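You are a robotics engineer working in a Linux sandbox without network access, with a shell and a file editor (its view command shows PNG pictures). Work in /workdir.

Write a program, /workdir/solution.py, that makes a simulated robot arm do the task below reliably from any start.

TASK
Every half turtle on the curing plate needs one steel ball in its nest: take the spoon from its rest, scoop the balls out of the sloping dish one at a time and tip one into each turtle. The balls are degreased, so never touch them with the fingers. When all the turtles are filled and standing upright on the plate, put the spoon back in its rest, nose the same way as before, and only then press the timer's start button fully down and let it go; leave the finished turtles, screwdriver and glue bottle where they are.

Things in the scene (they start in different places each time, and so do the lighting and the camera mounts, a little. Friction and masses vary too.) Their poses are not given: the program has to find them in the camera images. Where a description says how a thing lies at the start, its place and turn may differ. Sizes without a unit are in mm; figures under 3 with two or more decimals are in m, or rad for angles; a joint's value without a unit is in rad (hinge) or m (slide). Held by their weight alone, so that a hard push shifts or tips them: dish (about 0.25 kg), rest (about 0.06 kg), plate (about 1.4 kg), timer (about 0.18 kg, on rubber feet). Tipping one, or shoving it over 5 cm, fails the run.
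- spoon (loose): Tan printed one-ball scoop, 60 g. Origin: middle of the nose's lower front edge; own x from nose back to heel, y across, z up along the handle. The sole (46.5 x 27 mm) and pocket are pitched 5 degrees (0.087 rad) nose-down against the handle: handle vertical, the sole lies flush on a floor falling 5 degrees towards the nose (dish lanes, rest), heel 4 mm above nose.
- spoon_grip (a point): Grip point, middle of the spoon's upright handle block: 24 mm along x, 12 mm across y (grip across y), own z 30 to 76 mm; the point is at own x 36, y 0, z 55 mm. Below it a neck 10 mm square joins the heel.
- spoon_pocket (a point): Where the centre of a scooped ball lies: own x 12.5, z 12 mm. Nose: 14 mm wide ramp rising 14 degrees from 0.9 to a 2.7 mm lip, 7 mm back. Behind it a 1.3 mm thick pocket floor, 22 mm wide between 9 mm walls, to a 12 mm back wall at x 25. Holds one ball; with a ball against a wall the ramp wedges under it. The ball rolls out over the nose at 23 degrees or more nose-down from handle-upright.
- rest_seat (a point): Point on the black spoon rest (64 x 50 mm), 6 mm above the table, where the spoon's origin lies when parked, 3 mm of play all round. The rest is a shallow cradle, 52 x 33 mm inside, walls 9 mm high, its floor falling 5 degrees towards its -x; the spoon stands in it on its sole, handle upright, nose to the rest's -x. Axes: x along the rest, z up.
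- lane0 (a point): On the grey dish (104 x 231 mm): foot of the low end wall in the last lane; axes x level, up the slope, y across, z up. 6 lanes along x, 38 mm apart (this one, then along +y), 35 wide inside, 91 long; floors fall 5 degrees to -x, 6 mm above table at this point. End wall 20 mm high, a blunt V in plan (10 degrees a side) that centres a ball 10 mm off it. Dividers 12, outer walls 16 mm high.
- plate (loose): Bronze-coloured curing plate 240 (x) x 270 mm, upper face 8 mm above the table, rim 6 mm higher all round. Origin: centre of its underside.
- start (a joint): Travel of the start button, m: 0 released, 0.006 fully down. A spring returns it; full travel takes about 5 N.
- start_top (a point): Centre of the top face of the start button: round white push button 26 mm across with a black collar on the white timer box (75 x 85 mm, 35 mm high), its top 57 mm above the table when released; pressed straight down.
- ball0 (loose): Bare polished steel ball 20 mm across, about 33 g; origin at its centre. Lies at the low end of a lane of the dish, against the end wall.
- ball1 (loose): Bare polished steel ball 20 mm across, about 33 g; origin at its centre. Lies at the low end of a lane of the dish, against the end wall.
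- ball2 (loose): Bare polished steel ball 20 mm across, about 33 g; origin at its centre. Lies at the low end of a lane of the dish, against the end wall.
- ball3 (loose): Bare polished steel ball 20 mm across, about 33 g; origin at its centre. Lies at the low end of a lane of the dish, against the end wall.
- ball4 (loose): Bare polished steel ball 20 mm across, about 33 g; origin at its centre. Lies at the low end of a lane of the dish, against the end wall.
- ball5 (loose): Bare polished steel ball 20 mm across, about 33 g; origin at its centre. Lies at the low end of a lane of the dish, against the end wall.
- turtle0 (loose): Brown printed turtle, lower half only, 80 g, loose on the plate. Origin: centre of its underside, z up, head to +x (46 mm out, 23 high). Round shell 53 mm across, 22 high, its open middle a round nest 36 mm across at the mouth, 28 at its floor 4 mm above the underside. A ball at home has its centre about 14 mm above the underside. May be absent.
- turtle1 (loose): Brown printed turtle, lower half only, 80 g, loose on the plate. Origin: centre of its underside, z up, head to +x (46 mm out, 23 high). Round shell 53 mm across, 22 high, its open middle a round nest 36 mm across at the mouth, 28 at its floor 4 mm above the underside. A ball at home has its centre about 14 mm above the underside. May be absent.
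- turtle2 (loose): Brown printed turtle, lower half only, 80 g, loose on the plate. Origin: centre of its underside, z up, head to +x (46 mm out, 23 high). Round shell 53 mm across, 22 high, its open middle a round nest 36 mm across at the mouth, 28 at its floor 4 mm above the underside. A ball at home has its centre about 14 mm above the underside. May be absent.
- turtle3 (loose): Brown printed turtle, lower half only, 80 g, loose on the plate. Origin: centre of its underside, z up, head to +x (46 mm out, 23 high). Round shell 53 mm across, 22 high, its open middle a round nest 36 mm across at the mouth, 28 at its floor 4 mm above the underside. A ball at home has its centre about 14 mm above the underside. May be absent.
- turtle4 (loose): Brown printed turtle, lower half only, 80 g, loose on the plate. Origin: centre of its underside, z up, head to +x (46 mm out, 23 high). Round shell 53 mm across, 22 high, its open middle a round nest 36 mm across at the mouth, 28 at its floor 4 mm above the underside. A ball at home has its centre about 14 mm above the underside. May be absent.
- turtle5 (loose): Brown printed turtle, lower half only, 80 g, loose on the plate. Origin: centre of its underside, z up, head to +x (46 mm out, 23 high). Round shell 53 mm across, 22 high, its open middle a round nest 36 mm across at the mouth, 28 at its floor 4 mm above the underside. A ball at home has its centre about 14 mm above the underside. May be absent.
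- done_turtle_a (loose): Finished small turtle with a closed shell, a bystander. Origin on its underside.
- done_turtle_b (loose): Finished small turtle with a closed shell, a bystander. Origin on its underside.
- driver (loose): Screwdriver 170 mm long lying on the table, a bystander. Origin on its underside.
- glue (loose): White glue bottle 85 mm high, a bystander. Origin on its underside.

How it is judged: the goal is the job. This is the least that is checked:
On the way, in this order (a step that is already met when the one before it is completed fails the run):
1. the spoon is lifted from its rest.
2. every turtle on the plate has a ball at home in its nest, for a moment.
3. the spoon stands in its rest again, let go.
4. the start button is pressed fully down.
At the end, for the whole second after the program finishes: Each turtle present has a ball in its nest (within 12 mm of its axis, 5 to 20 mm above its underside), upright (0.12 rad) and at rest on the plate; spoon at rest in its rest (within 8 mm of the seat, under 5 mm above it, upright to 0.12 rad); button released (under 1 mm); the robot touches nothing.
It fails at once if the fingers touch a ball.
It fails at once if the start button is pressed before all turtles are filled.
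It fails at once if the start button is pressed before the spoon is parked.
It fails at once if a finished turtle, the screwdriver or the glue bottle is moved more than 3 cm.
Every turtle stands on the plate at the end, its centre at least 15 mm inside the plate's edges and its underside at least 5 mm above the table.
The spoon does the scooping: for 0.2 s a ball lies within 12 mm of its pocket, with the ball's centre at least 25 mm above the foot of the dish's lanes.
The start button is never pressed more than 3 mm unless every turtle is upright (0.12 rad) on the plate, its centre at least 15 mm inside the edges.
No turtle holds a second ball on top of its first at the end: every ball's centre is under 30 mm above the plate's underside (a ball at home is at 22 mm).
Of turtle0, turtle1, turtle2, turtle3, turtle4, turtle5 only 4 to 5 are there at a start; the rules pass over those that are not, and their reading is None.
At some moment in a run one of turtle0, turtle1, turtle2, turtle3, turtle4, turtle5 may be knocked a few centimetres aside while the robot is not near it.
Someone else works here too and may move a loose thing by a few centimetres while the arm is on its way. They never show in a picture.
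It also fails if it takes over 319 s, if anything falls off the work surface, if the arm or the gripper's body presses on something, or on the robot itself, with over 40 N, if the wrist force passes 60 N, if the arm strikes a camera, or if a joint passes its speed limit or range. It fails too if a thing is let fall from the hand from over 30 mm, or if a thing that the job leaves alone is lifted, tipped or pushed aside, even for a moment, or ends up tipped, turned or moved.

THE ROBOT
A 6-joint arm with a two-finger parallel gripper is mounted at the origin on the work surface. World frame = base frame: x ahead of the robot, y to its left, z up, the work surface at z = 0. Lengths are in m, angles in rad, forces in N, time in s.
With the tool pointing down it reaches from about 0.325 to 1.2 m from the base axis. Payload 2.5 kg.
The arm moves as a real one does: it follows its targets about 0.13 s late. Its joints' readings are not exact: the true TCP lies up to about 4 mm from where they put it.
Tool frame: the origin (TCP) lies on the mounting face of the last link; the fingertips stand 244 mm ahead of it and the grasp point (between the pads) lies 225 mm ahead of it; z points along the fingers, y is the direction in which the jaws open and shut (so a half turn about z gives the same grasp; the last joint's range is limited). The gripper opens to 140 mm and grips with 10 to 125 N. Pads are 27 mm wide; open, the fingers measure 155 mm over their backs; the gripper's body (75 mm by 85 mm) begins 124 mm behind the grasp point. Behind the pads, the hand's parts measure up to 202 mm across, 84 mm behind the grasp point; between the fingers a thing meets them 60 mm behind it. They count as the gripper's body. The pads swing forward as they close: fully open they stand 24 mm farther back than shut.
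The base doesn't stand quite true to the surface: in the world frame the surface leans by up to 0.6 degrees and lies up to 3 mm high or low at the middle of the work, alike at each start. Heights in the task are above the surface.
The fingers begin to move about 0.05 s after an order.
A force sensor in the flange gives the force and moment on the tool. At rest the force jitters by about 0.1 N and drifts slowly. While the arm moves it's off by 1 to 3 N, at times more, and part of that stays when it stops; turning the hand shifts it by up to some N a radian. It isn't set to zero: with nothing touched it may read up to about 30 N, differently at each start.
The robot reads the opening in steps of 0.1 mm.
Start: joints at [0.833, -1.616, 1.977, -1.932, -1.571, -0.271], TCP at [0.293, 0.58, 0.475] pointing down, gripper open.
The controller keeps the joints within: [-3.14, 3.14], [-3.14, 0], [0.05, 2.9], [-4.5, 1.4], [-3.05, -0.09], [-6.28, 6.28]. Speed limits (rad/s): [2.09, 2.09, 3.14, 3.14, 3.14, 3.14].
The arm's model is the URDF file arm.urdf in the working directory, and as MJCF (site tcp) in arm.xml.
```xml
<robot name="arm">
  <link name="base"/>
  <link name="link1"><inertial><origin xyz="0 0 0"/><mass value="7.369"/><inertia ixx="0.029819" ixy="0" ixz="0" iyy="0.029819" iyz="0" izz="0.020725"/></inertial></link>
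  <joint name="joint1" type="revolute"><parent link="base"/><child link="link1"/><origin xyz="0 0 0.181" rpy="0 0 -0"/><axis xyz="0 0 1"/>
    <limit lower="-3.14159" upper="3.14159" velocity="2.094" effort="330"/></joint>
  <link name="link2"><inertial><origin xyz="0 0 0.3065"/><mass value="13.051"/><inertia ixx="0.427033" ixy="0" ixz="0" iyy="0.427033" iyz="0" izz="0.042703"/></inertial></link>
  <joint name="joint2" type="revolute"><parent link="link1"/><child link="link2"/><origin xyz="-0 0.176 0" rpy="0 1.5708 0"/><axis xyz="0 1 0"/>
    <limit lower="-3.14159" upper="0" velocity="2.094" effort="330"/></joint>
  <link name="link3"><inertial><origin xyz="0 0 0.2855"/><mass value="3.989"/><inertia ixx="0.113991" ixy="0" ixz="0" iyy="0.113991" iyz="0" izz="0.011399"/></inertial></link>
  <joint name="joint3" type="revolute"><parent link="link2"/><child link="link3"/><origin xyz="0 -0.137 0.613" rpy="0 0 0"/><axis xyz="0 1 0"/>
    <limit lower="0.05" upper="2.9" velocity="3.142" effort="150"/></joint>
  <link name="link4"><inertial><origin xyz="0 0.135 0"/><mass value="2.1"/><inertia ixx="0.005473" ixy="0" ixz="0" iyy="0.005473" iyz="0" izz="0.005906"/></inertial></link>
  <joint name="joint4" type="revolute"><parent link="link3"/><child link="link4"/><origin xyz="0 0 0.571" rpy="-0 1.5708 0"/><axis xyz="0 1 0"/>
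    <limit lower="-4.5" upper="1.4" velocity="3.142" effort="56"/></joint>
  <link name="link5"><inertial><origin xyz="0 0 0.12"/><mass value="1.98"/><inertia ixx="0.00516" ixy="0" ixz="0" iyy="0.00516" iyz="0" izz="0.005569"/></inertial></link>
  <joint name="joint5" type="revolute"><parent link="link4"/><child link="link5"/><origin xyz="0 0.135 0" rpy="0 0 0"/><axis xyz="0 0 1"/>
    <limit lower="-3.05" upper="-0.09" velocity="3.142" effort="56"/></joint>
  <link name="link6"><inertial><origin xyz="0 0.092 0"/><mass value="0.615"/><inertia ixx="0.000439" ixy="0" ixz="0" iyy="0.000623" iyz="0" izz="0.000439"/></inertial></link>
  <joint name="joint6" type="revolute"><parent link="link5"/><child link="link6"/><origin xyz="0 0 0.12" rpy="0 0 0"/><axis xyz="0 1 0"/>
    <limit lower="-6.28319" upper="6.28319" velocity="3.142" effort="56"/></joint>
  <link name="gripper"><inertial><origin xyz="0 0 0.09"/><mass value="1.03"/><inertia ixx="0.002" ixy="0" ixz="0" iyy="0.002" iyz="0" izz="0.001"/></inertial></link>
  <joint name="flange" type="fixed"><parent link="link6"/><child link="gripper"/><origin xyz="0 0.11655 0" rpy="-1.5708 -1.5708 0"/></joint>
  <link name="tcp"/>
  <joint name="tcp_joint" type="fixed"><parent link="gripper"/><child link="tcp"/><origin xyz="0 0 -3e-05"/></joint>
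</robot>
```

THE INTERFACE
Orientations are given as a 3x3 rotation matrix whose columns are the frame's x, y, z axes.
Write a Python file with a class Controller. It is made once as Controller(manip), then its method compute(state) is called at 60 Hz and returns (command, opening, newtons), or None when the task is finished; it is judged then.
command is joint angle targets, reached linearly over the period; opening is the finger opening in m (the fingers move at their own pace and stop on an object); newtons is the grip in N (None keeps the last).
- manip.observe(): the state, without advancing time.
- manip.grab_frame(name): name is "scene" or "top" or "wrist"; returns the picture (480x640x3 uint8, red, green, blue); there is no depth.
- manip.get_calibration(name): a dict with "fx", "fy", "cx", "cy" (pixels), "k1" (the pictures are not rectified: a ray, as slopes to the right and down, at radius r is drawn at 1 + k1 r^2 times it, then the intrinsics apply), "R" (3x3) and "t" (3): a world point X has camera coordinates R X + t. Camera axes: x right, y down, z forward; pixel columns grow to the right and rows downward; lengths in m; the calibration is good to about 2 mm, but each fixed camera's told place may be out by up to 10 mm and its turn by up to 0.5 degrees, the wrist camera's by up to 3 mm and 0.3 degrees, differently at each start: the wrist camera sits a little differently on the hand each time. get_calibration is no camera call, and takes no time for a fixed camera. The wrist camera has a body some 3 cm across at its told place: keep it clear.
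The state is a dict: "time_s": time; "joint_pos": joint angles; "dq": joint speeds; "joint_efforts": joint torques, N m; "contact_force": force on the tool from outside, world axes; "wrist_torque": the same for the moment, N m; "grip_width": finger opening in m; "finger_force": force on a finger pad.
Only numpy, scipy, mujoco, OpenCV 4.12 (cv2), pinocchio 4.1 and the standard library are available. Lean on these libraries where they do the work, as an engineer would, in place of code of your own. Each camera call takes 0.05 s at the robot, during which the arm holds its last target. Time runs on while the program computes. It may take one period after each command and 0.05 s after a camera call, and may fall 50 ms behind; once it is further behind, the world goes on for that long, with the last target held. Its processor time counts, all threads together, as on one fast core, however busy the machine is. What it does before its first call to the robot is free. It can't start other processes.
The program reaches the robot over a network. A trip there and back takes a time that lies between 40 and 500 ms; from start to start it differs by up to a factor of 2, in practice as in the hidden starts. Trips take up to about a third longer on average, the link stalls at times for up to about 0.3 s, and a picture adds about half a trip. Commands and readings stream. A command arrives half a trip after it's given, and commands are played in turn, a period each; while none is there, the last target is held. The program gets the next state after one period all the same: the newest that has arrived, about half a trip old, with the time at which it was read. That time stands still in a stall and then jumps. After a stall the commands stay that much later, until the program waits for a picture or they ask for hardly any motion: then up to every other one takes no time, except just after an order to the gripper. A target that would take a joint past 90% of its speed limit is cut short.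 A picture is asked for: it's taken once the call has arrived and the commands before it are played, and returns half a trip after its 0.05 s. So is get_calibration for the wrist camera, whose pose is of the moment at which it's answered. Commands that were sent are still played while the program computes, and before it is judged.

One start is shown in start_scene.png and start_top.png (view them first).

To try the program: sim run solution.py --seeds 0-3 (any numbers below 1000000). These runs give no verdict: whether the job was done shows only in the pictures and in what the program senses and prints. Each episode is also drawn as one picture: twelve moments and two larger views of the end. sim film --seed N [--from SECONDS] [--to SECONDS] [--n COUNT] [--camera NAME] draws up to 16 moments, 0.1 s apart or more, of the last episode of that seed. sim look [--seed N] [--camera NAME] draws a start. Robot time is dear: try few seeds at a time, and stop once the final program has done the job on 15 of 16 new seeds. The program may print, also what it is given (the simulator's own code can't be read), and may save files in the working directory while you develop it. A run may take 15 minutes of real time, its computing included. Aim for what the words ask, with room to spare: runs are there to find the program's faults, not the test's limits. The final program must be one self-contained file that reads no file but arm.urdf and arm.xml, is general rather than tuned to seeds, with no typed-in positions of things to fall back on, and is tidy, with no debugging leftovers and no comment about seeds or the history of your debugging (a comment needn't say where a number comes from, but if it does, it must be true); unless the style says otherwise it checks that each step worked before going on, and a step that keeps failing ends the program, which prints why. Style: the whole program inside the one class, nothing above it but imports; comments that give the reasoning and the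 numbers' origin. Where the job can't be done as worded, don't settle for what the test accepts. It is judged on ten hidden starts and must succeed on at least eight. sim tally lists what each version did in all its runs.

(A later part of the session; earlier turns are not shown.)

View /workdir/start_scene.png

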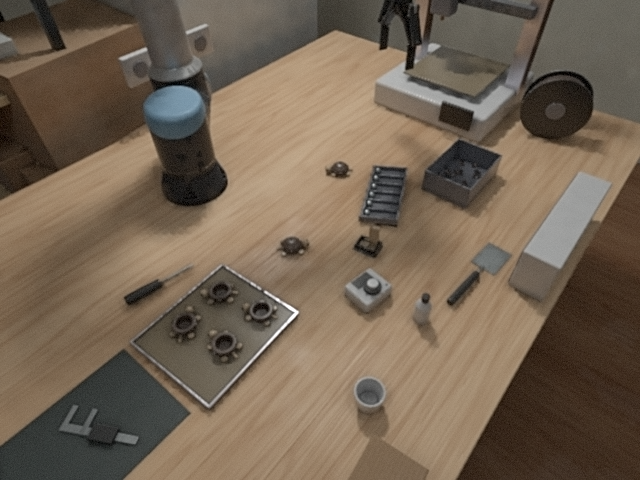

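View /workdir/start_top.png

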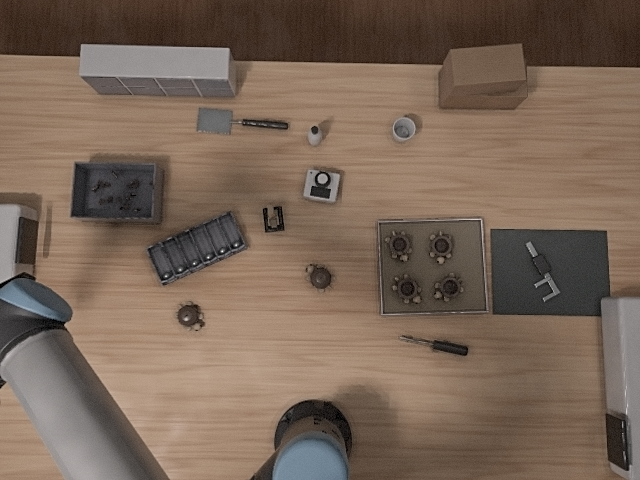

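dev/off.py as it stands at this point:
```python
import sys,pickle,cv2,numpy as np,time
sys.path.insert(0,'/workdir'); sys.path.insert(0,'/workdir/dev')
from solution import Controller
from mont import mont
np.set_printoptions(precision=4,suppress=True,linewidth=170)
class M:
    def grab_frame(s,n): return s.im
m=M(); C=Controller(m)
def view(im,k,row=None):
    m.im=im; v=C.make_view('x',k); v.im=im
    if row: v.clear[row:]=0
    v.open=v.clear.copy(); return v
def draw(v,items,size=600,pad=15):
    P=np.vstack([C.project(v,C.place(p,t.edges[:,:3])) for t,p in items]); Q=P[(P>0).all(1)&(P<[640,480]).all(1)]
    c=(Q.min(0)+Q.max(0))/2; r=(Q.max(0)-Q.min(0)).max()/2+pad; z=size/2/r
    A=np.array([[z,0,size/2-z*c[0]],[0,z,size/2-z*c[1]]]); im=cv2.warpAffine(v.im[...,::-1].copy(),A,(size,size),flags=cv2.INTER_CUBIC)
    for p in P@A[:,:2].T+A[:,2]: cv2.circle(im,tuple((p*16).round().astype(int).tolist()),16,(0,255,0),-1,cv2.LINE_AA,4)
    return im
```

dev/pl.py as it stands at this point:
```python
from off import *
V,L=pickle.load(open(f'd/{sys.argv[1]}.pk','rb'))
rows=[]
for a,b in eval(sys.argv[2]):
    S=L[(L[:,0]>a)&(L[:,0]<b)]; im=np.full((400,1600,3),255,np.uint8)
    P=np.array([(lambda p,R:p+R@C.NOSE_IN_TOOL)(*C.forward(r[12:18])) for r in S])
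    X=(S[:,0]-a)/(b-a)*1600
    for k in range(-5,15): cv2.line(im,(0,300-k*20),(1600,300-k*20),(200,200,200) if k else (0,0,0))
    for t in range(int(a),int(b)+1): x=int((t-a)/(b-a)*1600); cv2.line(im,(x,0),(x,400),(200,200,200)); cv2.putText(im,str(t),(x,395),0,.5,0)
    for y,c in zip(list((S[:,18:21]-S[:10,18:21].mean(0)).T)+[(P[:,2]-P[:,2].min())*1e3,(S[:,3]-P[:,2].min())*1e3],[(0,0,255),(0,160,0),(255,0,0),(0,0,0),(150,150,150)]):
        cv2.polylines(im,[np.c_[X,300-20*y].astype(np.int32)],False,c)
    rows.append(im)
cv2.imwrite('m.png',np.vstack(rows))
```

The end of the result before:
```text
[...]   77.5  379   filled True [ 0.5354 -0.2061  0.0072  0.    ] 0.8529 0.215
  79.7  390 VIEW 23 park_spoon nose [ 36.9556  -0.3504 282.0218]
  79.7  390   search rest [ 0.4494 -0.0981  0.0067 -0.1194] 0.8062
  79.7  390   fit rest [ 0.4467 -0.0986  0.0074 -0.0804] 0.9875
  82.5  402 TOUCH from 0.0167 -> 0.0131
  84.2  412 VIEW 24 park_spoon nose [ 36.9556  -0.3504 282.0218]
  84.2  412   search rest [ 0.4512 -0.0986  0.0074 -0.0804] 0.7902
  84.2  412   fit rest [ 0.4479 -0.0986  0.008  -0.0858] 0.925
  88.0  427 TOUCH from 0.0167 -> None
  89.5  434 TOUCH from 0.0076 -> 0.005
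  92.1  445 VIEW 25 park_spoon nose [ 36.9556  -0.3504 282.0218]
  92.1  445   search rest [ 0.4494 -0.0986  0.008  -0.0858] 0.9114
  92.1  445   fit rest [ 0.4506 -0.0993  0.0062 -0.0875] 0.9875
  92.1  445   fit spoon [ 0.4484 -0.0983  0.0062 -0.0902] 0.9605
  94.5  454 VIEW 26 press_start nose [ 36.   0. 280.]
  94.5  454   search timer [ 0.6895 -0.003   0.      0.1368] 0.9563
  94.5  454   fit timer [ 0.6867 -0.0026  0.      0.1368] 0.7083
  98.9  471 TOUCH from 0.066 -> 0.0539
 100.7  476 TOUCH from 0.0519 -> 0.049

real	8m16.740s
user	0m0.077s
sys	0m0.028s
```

```bash
cd /workdir; cat > dev/t6.py <<'E'
from off import *
def prep(v): v.features=cv2.GaussianBlur(C.features(v.im),(0,0),.7); v.clear=v.clear.astype('f4'); v.open=v.open.astype('f4'); return v
out=[]
for f,ii in (('9331',(1,2,3,23)),('9350',(1,2,3,23,25,26))):
  V,L=pickle.load(open(f'd/{f}.pk','rb'))
  for i in ii:
    v=V[i]; out.append(draw(v,[(getattr(C,n),p) for n,p,_ in v.items],480))
mont(out,'m2.png',4)
E
python dev/t6.py; python dev/pl.py 9350 "[(80,91),(95,103),(25,31)]"; grep -h -E "TOUCH|fit dish|filled|ball" d/9350.txt | cut -c1-110
```

View /workdir/m2.png

View /workdir/m.png

View /workdir/pics/film_6_3.png

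```text
  12.7   58   fit dish [0.4972 0.1824 0.0065 0.1465] 0.9321
  14.1   66 VIEW 5 fetch_ball nose [ 36.   0. 280.]
  14.1   66   fit dish [0.4972 0.1816 0.0065 0.1531] 0.8838
  19.3   89 TOUCH from 0.0178 -> 0.0092
  22.0  104 VIEW 6 fetch_ball nose [ 36.6609  -0.2605 280.3359]
  22.0  104   ball True 0.242 0.5686
  24.9  119   filled False [ 0.4306 -0.2375  0.0075  0.    ] 0.113 0.0123
  24.9  119   filled False [ 0.4556 -0.3621  0.0075  0.    ] 0.0965 0.0292
  24.9  119   filled False [ 0.5403 -0.2163  0.0075  0.    ] 0.0977 0.0069
  24.9  119   filled False [ 0.542  -0.305   0.0075  0.    ] 0.0841 0.0207
  26.7  128   ball True 0.1805 0.5686
  26.7  128   filled False [ 0.5405 -0.3046  0.0077 -1.5682] 0.1019 0.0214
  30.9  150   filled True [ 0.5404 -0.303   0.0077 -1.5682] 0.8883 0.2936
  30.9  150   ball False 0.5929 0.5686
  33.5  160 VIEW 10 fetch_ball nose [ 36.6609  -0.2605 280.3359]
  33.5  161   fit dish [0.4968 0.1818 0.0058 0.1526] 0.9045
  36.0  171 TOUCH from 0.0108 -> 0.009
  38.8  186 VIEW 11 fetch_ball nose [ 36.7822  -0.2875 281.1863]
  38.8  186   ball True 0.2205 0.5653
  41.3  198   ball True 0.195 0.5653
  41.3  199   filled False [ 0.5332 -0.206   0.0078 -1.5682] 0.1058 0.0282
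  45.6  219   filled True [ 0.533  -0.2056  0.0078 -1.5682] 0.9422 0.2845
  45.6  219   ball False 0.5899 0.5653
  48.0  232 VIEW 14 fetch_ball nose [ 36.7822  -0.2875 281.1863]
  48.0  233   fit dish [0.4964 0.1819 0.0054 0.1514] 0.86
  50.6  243 TOUCH from 0.0101 -> 0.0082
  53.3  258 VIEW 15 fetch_ball nose [ 36.8836  -0.2635 281.6169]
  53.3  258   ball True 0.2031 0.5632
  56.2  274   ball True 0.2028 0.5632
  56.2  274   filled False [ 0.4547 -0.3626  0.0078 -1.5682] 0.1019 0.0181
  60.3  295   filled True [ 0.4542 -0.3623  0.0078 -1.5682] 0.8748 0.2903
  60.3  295   ball False 0.5971 0.5632
  63.5  310 VIEW 18 fetch_ball nose [ 36.8836  -0.2635 281.6169]
  63.5  310   fit dish [0.4959 0.182  0.0051 0.1484] 0.85
  66.1  320 TOUCH from 0.0098 -> 0.0079
  68.8  336 VIEW 19 fetch_ball nose [ 36.9556  -0.3504 282.0218]
  68.8  336   ball True 0.1905 0.5658
  71.5  349   ball True 0.1804 0.5658
  71.5  349   filled False [ 0.4289 -0.2381  0.0077 -1.5682] 0.116 0.0189
  75.7  369   filled True [ 0.4289 -0.2377  0.0077 -1.5682] 0.9447 0.2883
  75.7  369   ball False 0.5867 0.5658
  77.5  379   filled True [ 0.4549 -0.3614  0.0072  0.    ] 0.844 0.2542
  77.5  379   filled True [ 0.4304 -0.237   0.0072  0.    ] 0.8882 0.2347
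  77.5  379   filled True [ 0.542  -0.3033  0.0072  0.    ] 0.8557 0.2486
  77.5  379   filled True [ 0.5354 -0.2061  0.0072  0.    ] 0.8529 0.215
  82.5  402 TOUCH from 0.0167 -> 0.0131
  88.0  427 TOUCH from 0.0167 -> None
  89.5  434 TOUCH from 0.0076 -> 0.005
  98.9  471 TOUCH from 0.066 -> 0.0539
 100.7  476 TOUCH from 0.0519 -> 0.049
```

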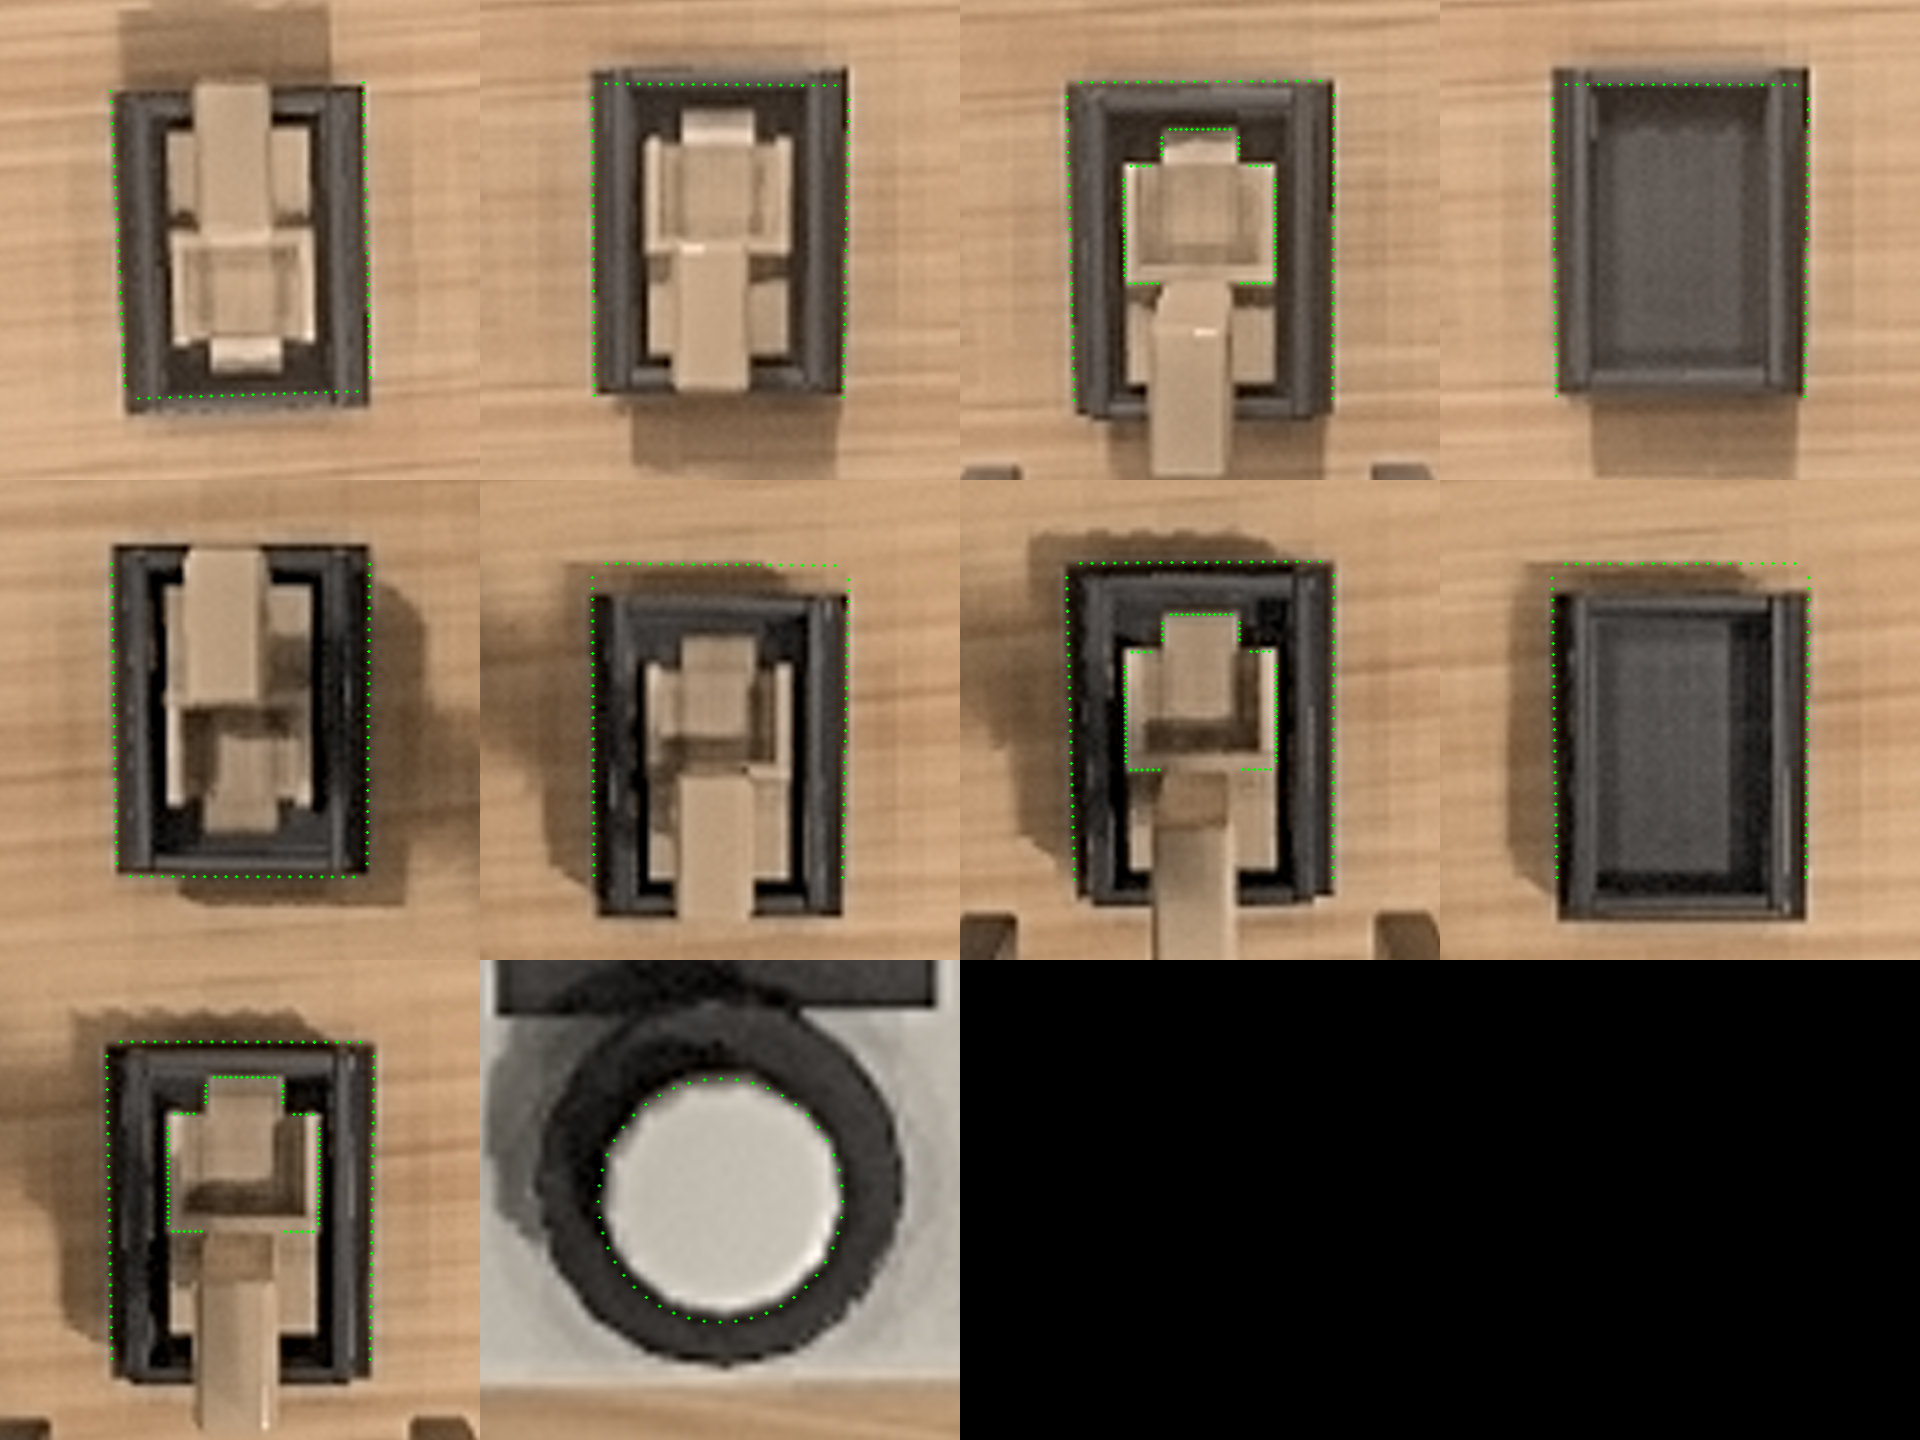

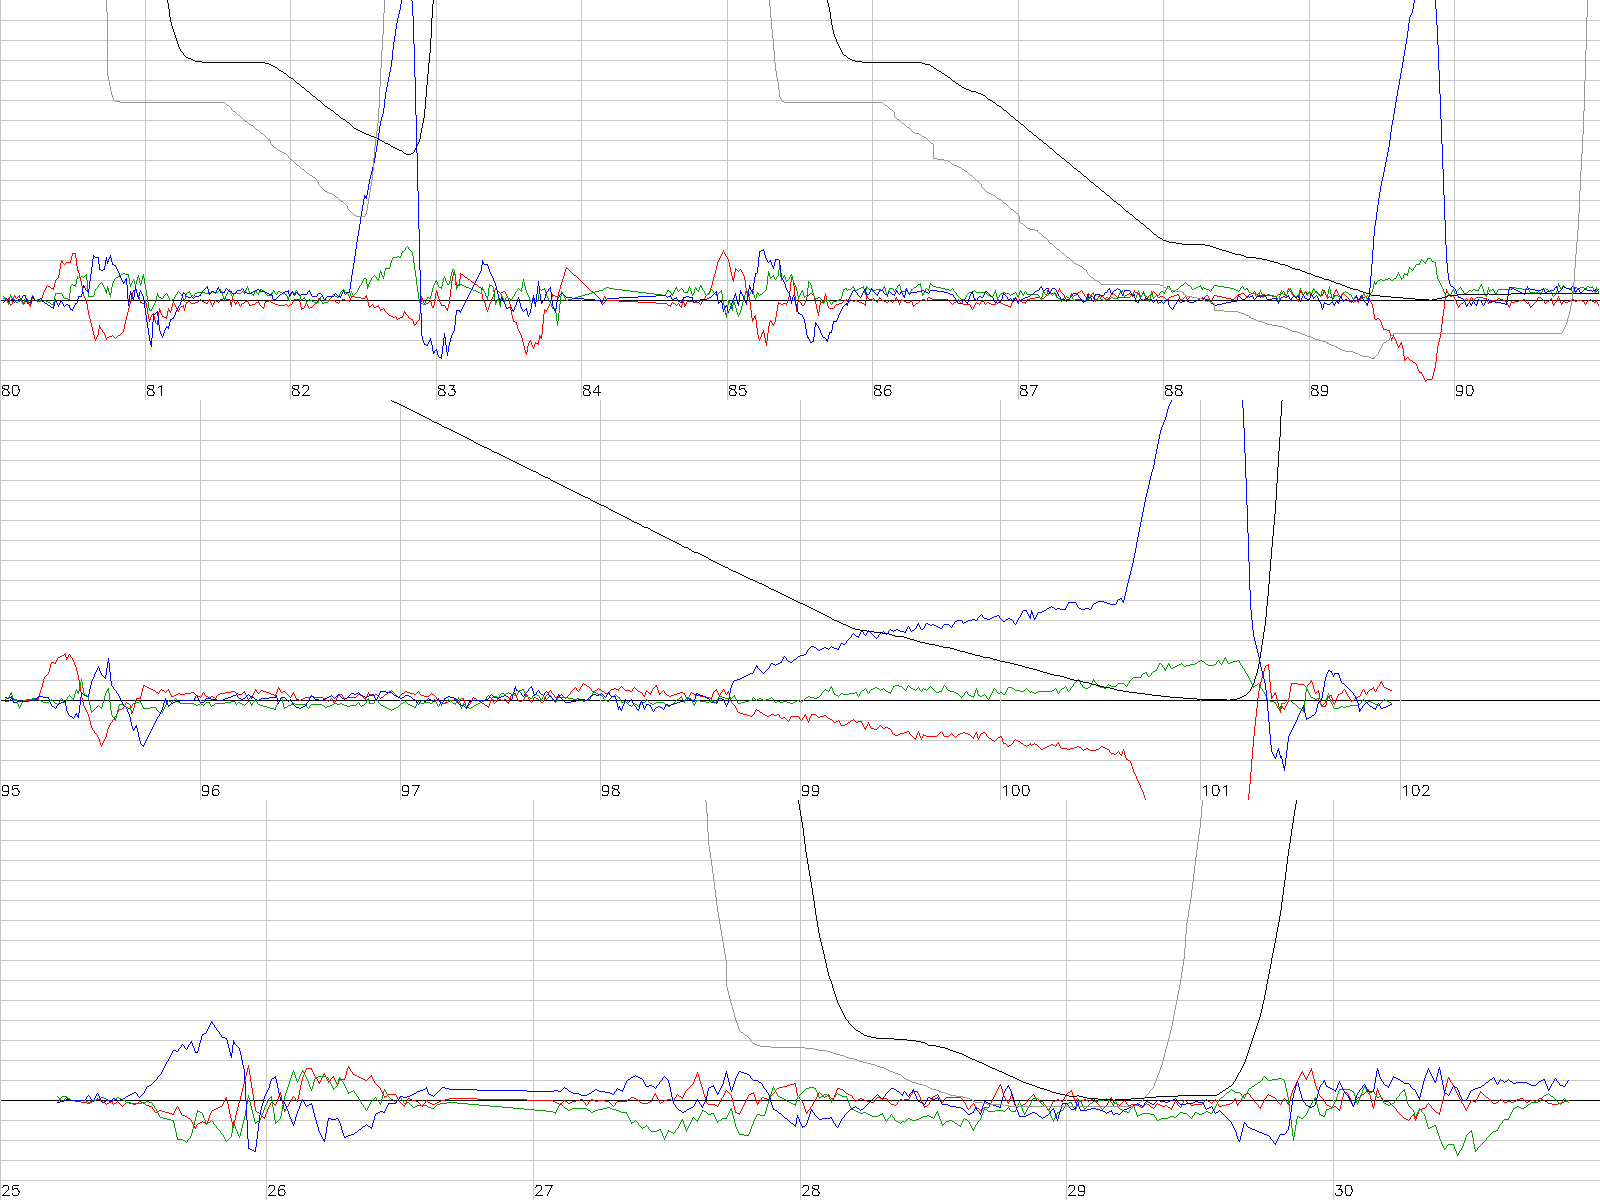

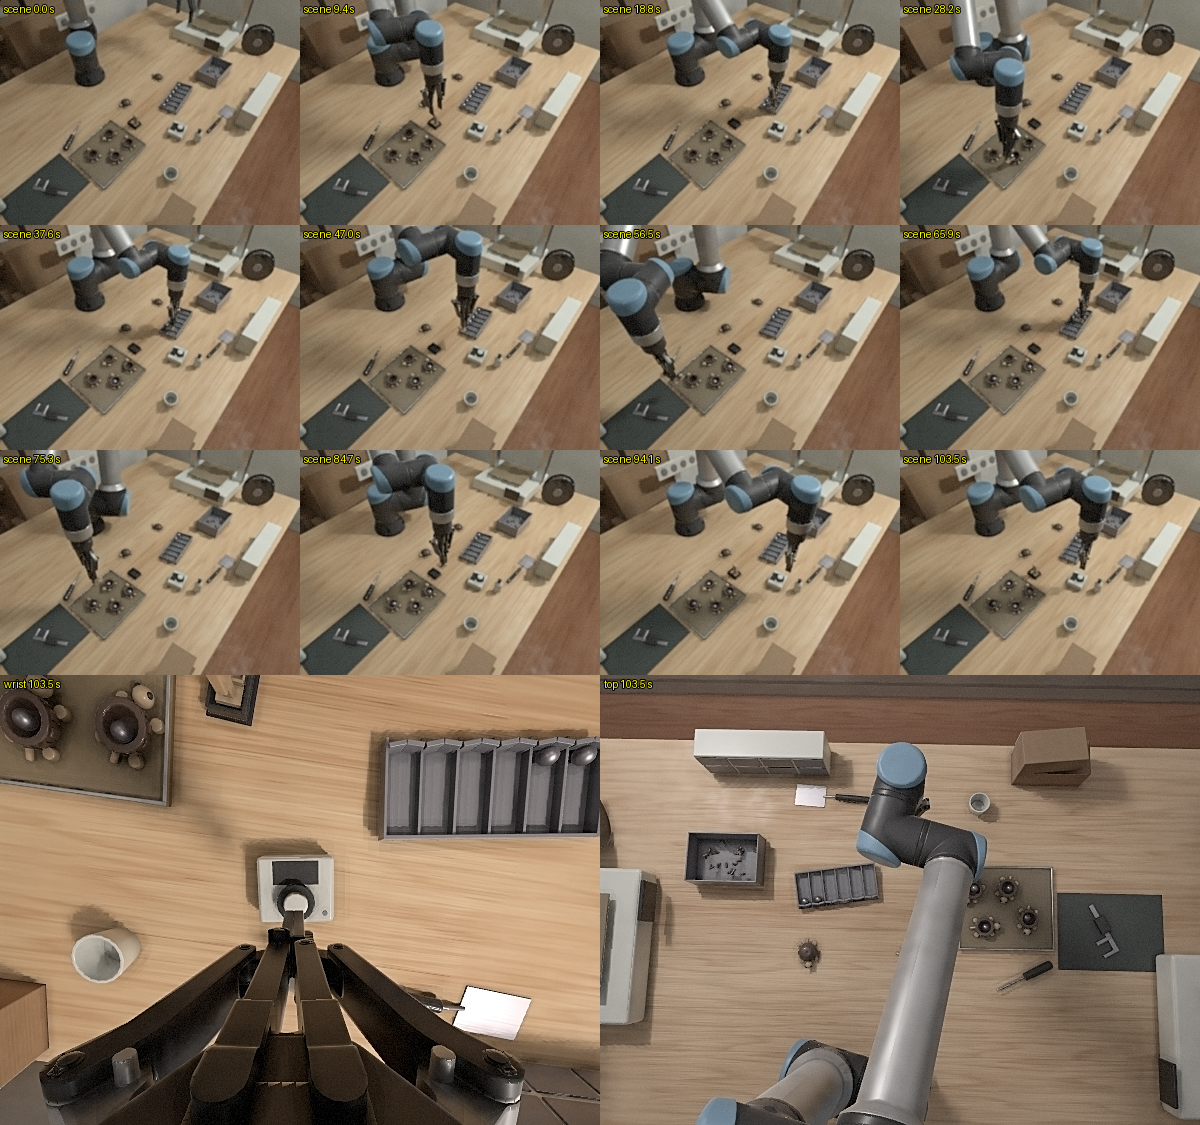

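```bash
cd /workdir; cat > dev/t7.py <<'E'
from off import *
from types import SimpleNamespace as NS
def prep(v):
    f=C.features(v.im); im=v.im.astype('f4')
    v.features=cv2.GaussianBlur(np.dstack([f,(im[...,0]-im[...,2])/100]),(0,0),.7); v.clear=v.clear.astype('f4'); v.open=v.open.astype('f4'); return v
def rest(ch,rear=True):
    l=C.line; e=[l((-7,24.6,-2),(52,24.6,-2),0,2),l((-8.6,0,-2),(-8.6,23,-2),ch,2)]+[l((53.3,19,13),(53.3,8,13),ch,1)]*rear
    return NS(edges=C.mirrored(e),free=[0,1,2,3],outline=np.zeros((0,7)))
out=[]
for f,ii in (('9331',(1,2,3,23,24,25)),('9350',(1,2,3,23,24)),('s2a',(2,3,29))):
  V,L=pickle.load(open(f'd/{f}.pk','rb'))
  truth=[p for n,p,_ in V[3].items if n=='spoon'][0]
  for i in ii:
    v=prep(V[i]); p=v.items[0][1].copy(); r=[]
    if i<3:
        q,_=C.search(v,C.rest,p,(.02,.02),.2,.0015); t,su=C.fit(v,C.spoon,q); r.append(su)
    else: t=truth
    for m in (rest(0),rest(3),rest(3,False)):
        q,sc=C.search(v,m,p+[.004,.003,0,0],(.02,.02),.2,.0015); q2,su=C.fit(v,m,q); r+=[(q-t)[0]*1e3,(q2-t)[0]*1e3,(q2-t)[1]*1e3,su]
    print(f,i,np.array(r[-12:]).round(2).reshape(3,4).tolist(),r[0] if i<3 else '')
V,L=pickle.load(open(f'd/9350.pk','rb'))
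for i in (5,18): v=V[i]; out.append(draw(v,[(getattr(C,n),p) for n,p,_ in v.items[:2]],1000,0)[250:750])
cv2.imwrite('m.png',cv2.resize(np.vstack(out),None,fx=1.5,fy=1.5))
E
python dev/t7.py
```

View /workdir/m.png

```text
9331 1 [[1.5, -0.16, 0.06, 0.9], [-0.0, -0.48, 0.05, 1.0], [-0.0, -0.3, 0.04, 1.0]] 0.9736842105263158
9331 2 [[1.48, -0.02, 0.23, 0.84], [1.48, 0.22, 0.15, 1.0], [-0.02, 0.18, 0.18, 1.0]] 0.9736842105263158
9331 3 [[-1.92, -0.03, -0.07, 0.95], [1.08, -0.52, 0.01, 0.99], [-0.42, -0.41, 0.06, 1.0]] 
9331 23 [[3.74, 4.17, 0.12, 0.92], [0.74, 0.91, 0.37, 1.0], [2.24, 0.84, 0.36, 1.0]] 
9331 24 [[3.15, 2.41, 0.34, 0.84], [1.65, 1.75, 0.3, 1.0], [1.65, 1.93, 0.36, 1.0]] 
9331 25 [[4.15, 3.54, -0.05, 0.9], [2.65, 2.55, -0.12, 1.0], [4.15, 2.79, -0.05, 1.0]] 
9350 1 [[1.86, -0.66, 0.03, 0.98], [1.86, -0.5, 0.05, 1.0], [-1.14, -0.68, 0.09, 1.0]] 0.9078947368421053
9350 2 [[-2.7, -0.56, 0.11, 0.88], [1.8, -0.32, 0.05, 1.0], [-1.2, 0.08, 0.04, 1.0]] 0.9078947368421053
9350 3 [[-1.22, -0.74, -0.12, 1.0], [0.28, -0.92, -0.13, 1.0], [-1.22, -0.91, -0.1, 1.0]] 
9350 23 [[-3.89, -4.66, 0.9, 0.95], [-0.89, 0.04, 0.36, 1.0], [-0.89, 0.12, 0.44, 1.0]] 
9350 24 [[-2.69, 0.41, 0.57, 0.89], [-1.19, 0.35, 0.56, 1.0], [0.31, 0.53, 0.54, 1.0]] 
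s2a 2 [[0.03, 0.09, -0.32, 1.0], [1.53, 0.41, -0.34, 1.0], [1.53, 0.5, -0.37, 1.0]] 0.9210526315789473
s2a 3 [[-0.14, 0.09, -0.34, 0.99], [1.36, 0.39, -0.51, 1.0], [-0.14, 0.34, -0.37, 1.0]] 
s2a 29 [[0.41, 0.99, 0.46, 1.0], [-1.09, 0.85, 0.5, 1.0], [0.41, 0.36, 0.48, 1.0]]
```

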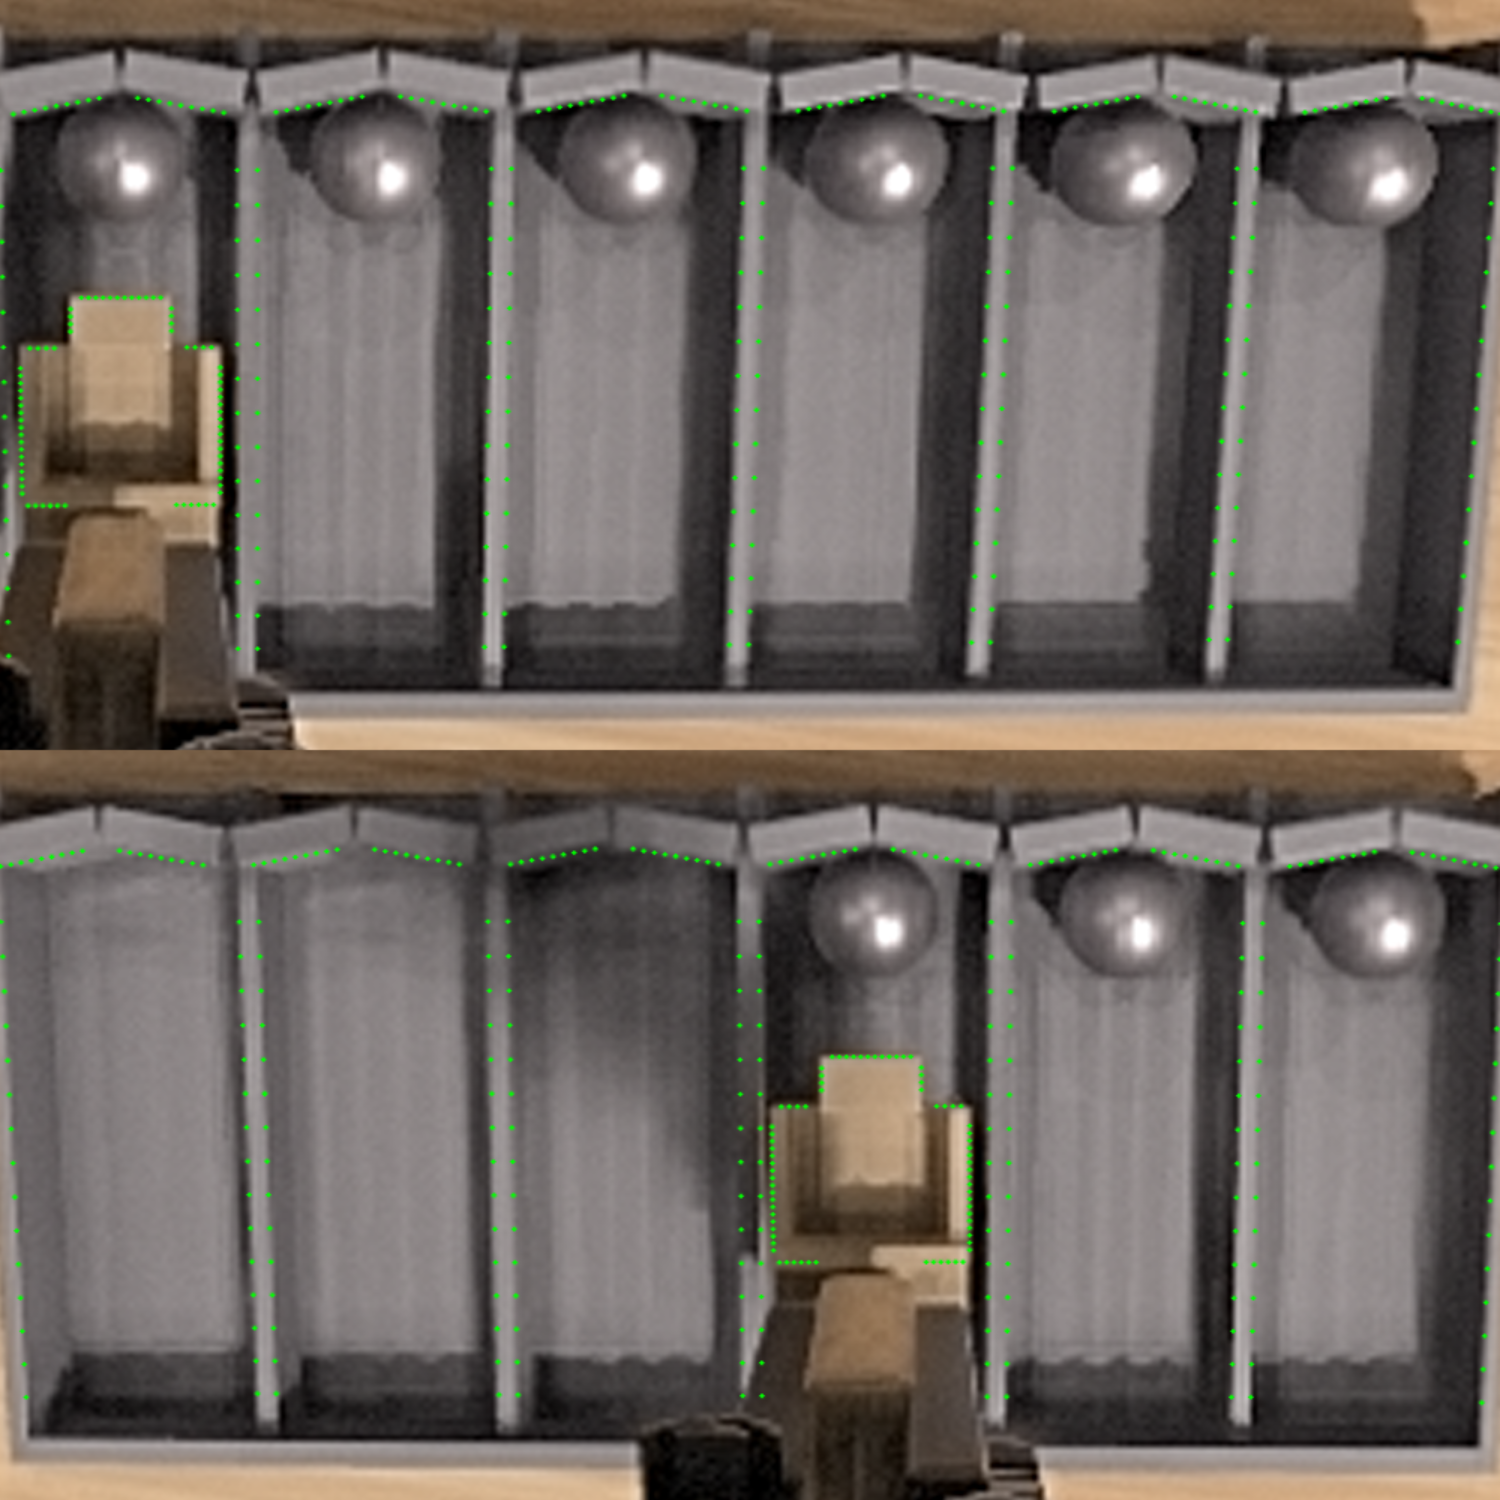

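```bash
cd /workdir; cat > dev/t8.py <<'E'
from off import *
from types import SimpleNamespace as NS
def prep(v):
    f=C.features(v.im); im=v.im.astype('f4')
    v.features=cv2.GaussianBlur(np.dstack([f,(im[...,0]-im[...,2])/100]),(0,0),.7); v.clear=v.clear.astype('f4'); v.open=v.open.astype('f4'); return v
def rest(ch):
    l=C.line; e=[l((-7,24.6,-2),(52,24.6,-2),ch,2),l((-8.6,0,-2),(-8.6,23,-2),3,2),l((53.3,19,13),(53.3,8,13),3,1)]
    return NS(edges=C.mirrored(e),free=[0,1,2,3],outline=np.zeros((0,7)))
from scipy.spatial.transform import Rotation
e=[]
for lane in range(6):
    y=38*(lane-2.5); e+=[C.line((-1.25,y+16,20),(-3.7,y+2,20),0,1.5),C.line((-3.7,y-2,20),(-1.25,y-16,20),0,1.5)]
e=np.vstack(e); e[:,:3]=Rotation.from_euler('y',-C.SLOPE).apply(e[:,:3])
for f,ii in (('9331',(1,2,3,23)),('9350',(1,2,3,23)),('s2a',(2,3,29))):
  V,L=pickle.load(open(f'd/{f}.pk','rb'))
  for i in ii:
    v=prep(V[i]); p=v.items[0][1].copy(); p=C.search(v,rest(0),p,(.01,.01),0,.001)[0]
    a,b=[C.fit(v,rest(c),p)[0] for c in (0,3)]
    print(f,i,C.project(v,b[:3])-C.project(v,a[:3]),(b-a)[2])
  for v in V:
    if v.items and v.items[0][0]=='dish':
        prep(v); p=v.items[0][1]; q,su=C.fit(v,NS(edges=e,free=[0]),p); print('   outer V',(q-p)[0].round(5),round(su,2))
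E
python dev/t8.py
```

```text
9331 1 [ 0.0274 -0.0518] -0.0006704137714040582
9331 2 [-0.0594  0.064 ] -0.0011753295162138131
9331 3 [0.0863 0.0355] -0.0007248193158079902
9331 23 [0.0325 0.1036] -0.0008041207848327107
   outer V -0.00109 0.99
   outer V -0.00125 1.0
   outer V -0.00127 1.0
   outer V -0.00127 1.0
   outer V -0.00125 1.0
9350 1 [0.143  0.0562] 0.0007816916523745998
9350 2 [-0.0431 -0.0153] -0.00018574995724339894
9350 3 [ 0.0423 -0.161 ] 0.0016345366013717022
9350 23 [ 0.0436 -0.0621] 0.0005196282965311367
   outer V -0.00137 1.0
   outer V -0.00179 0.99
   outer V -0.00183 0.99
   outer V -0.00195 1.0
   outer V -0.00191 1.0
s2a 2 [ 0.2668 -0.1628] 0.002278610258381623
s2a 3 [ 0.3243 -0.1918] 0.0023099705377909183
s2a 29 [ 0.1948 -0.2172] 0.0015753601391036041
   outer V -0.00094 1.0
   outer V -0.00127 1.0
   outer V -0.00126 1.0
   outer V -0.00129 1.0
   outer V -0.0013 1.0
   outer V -0.00126 1.0
```

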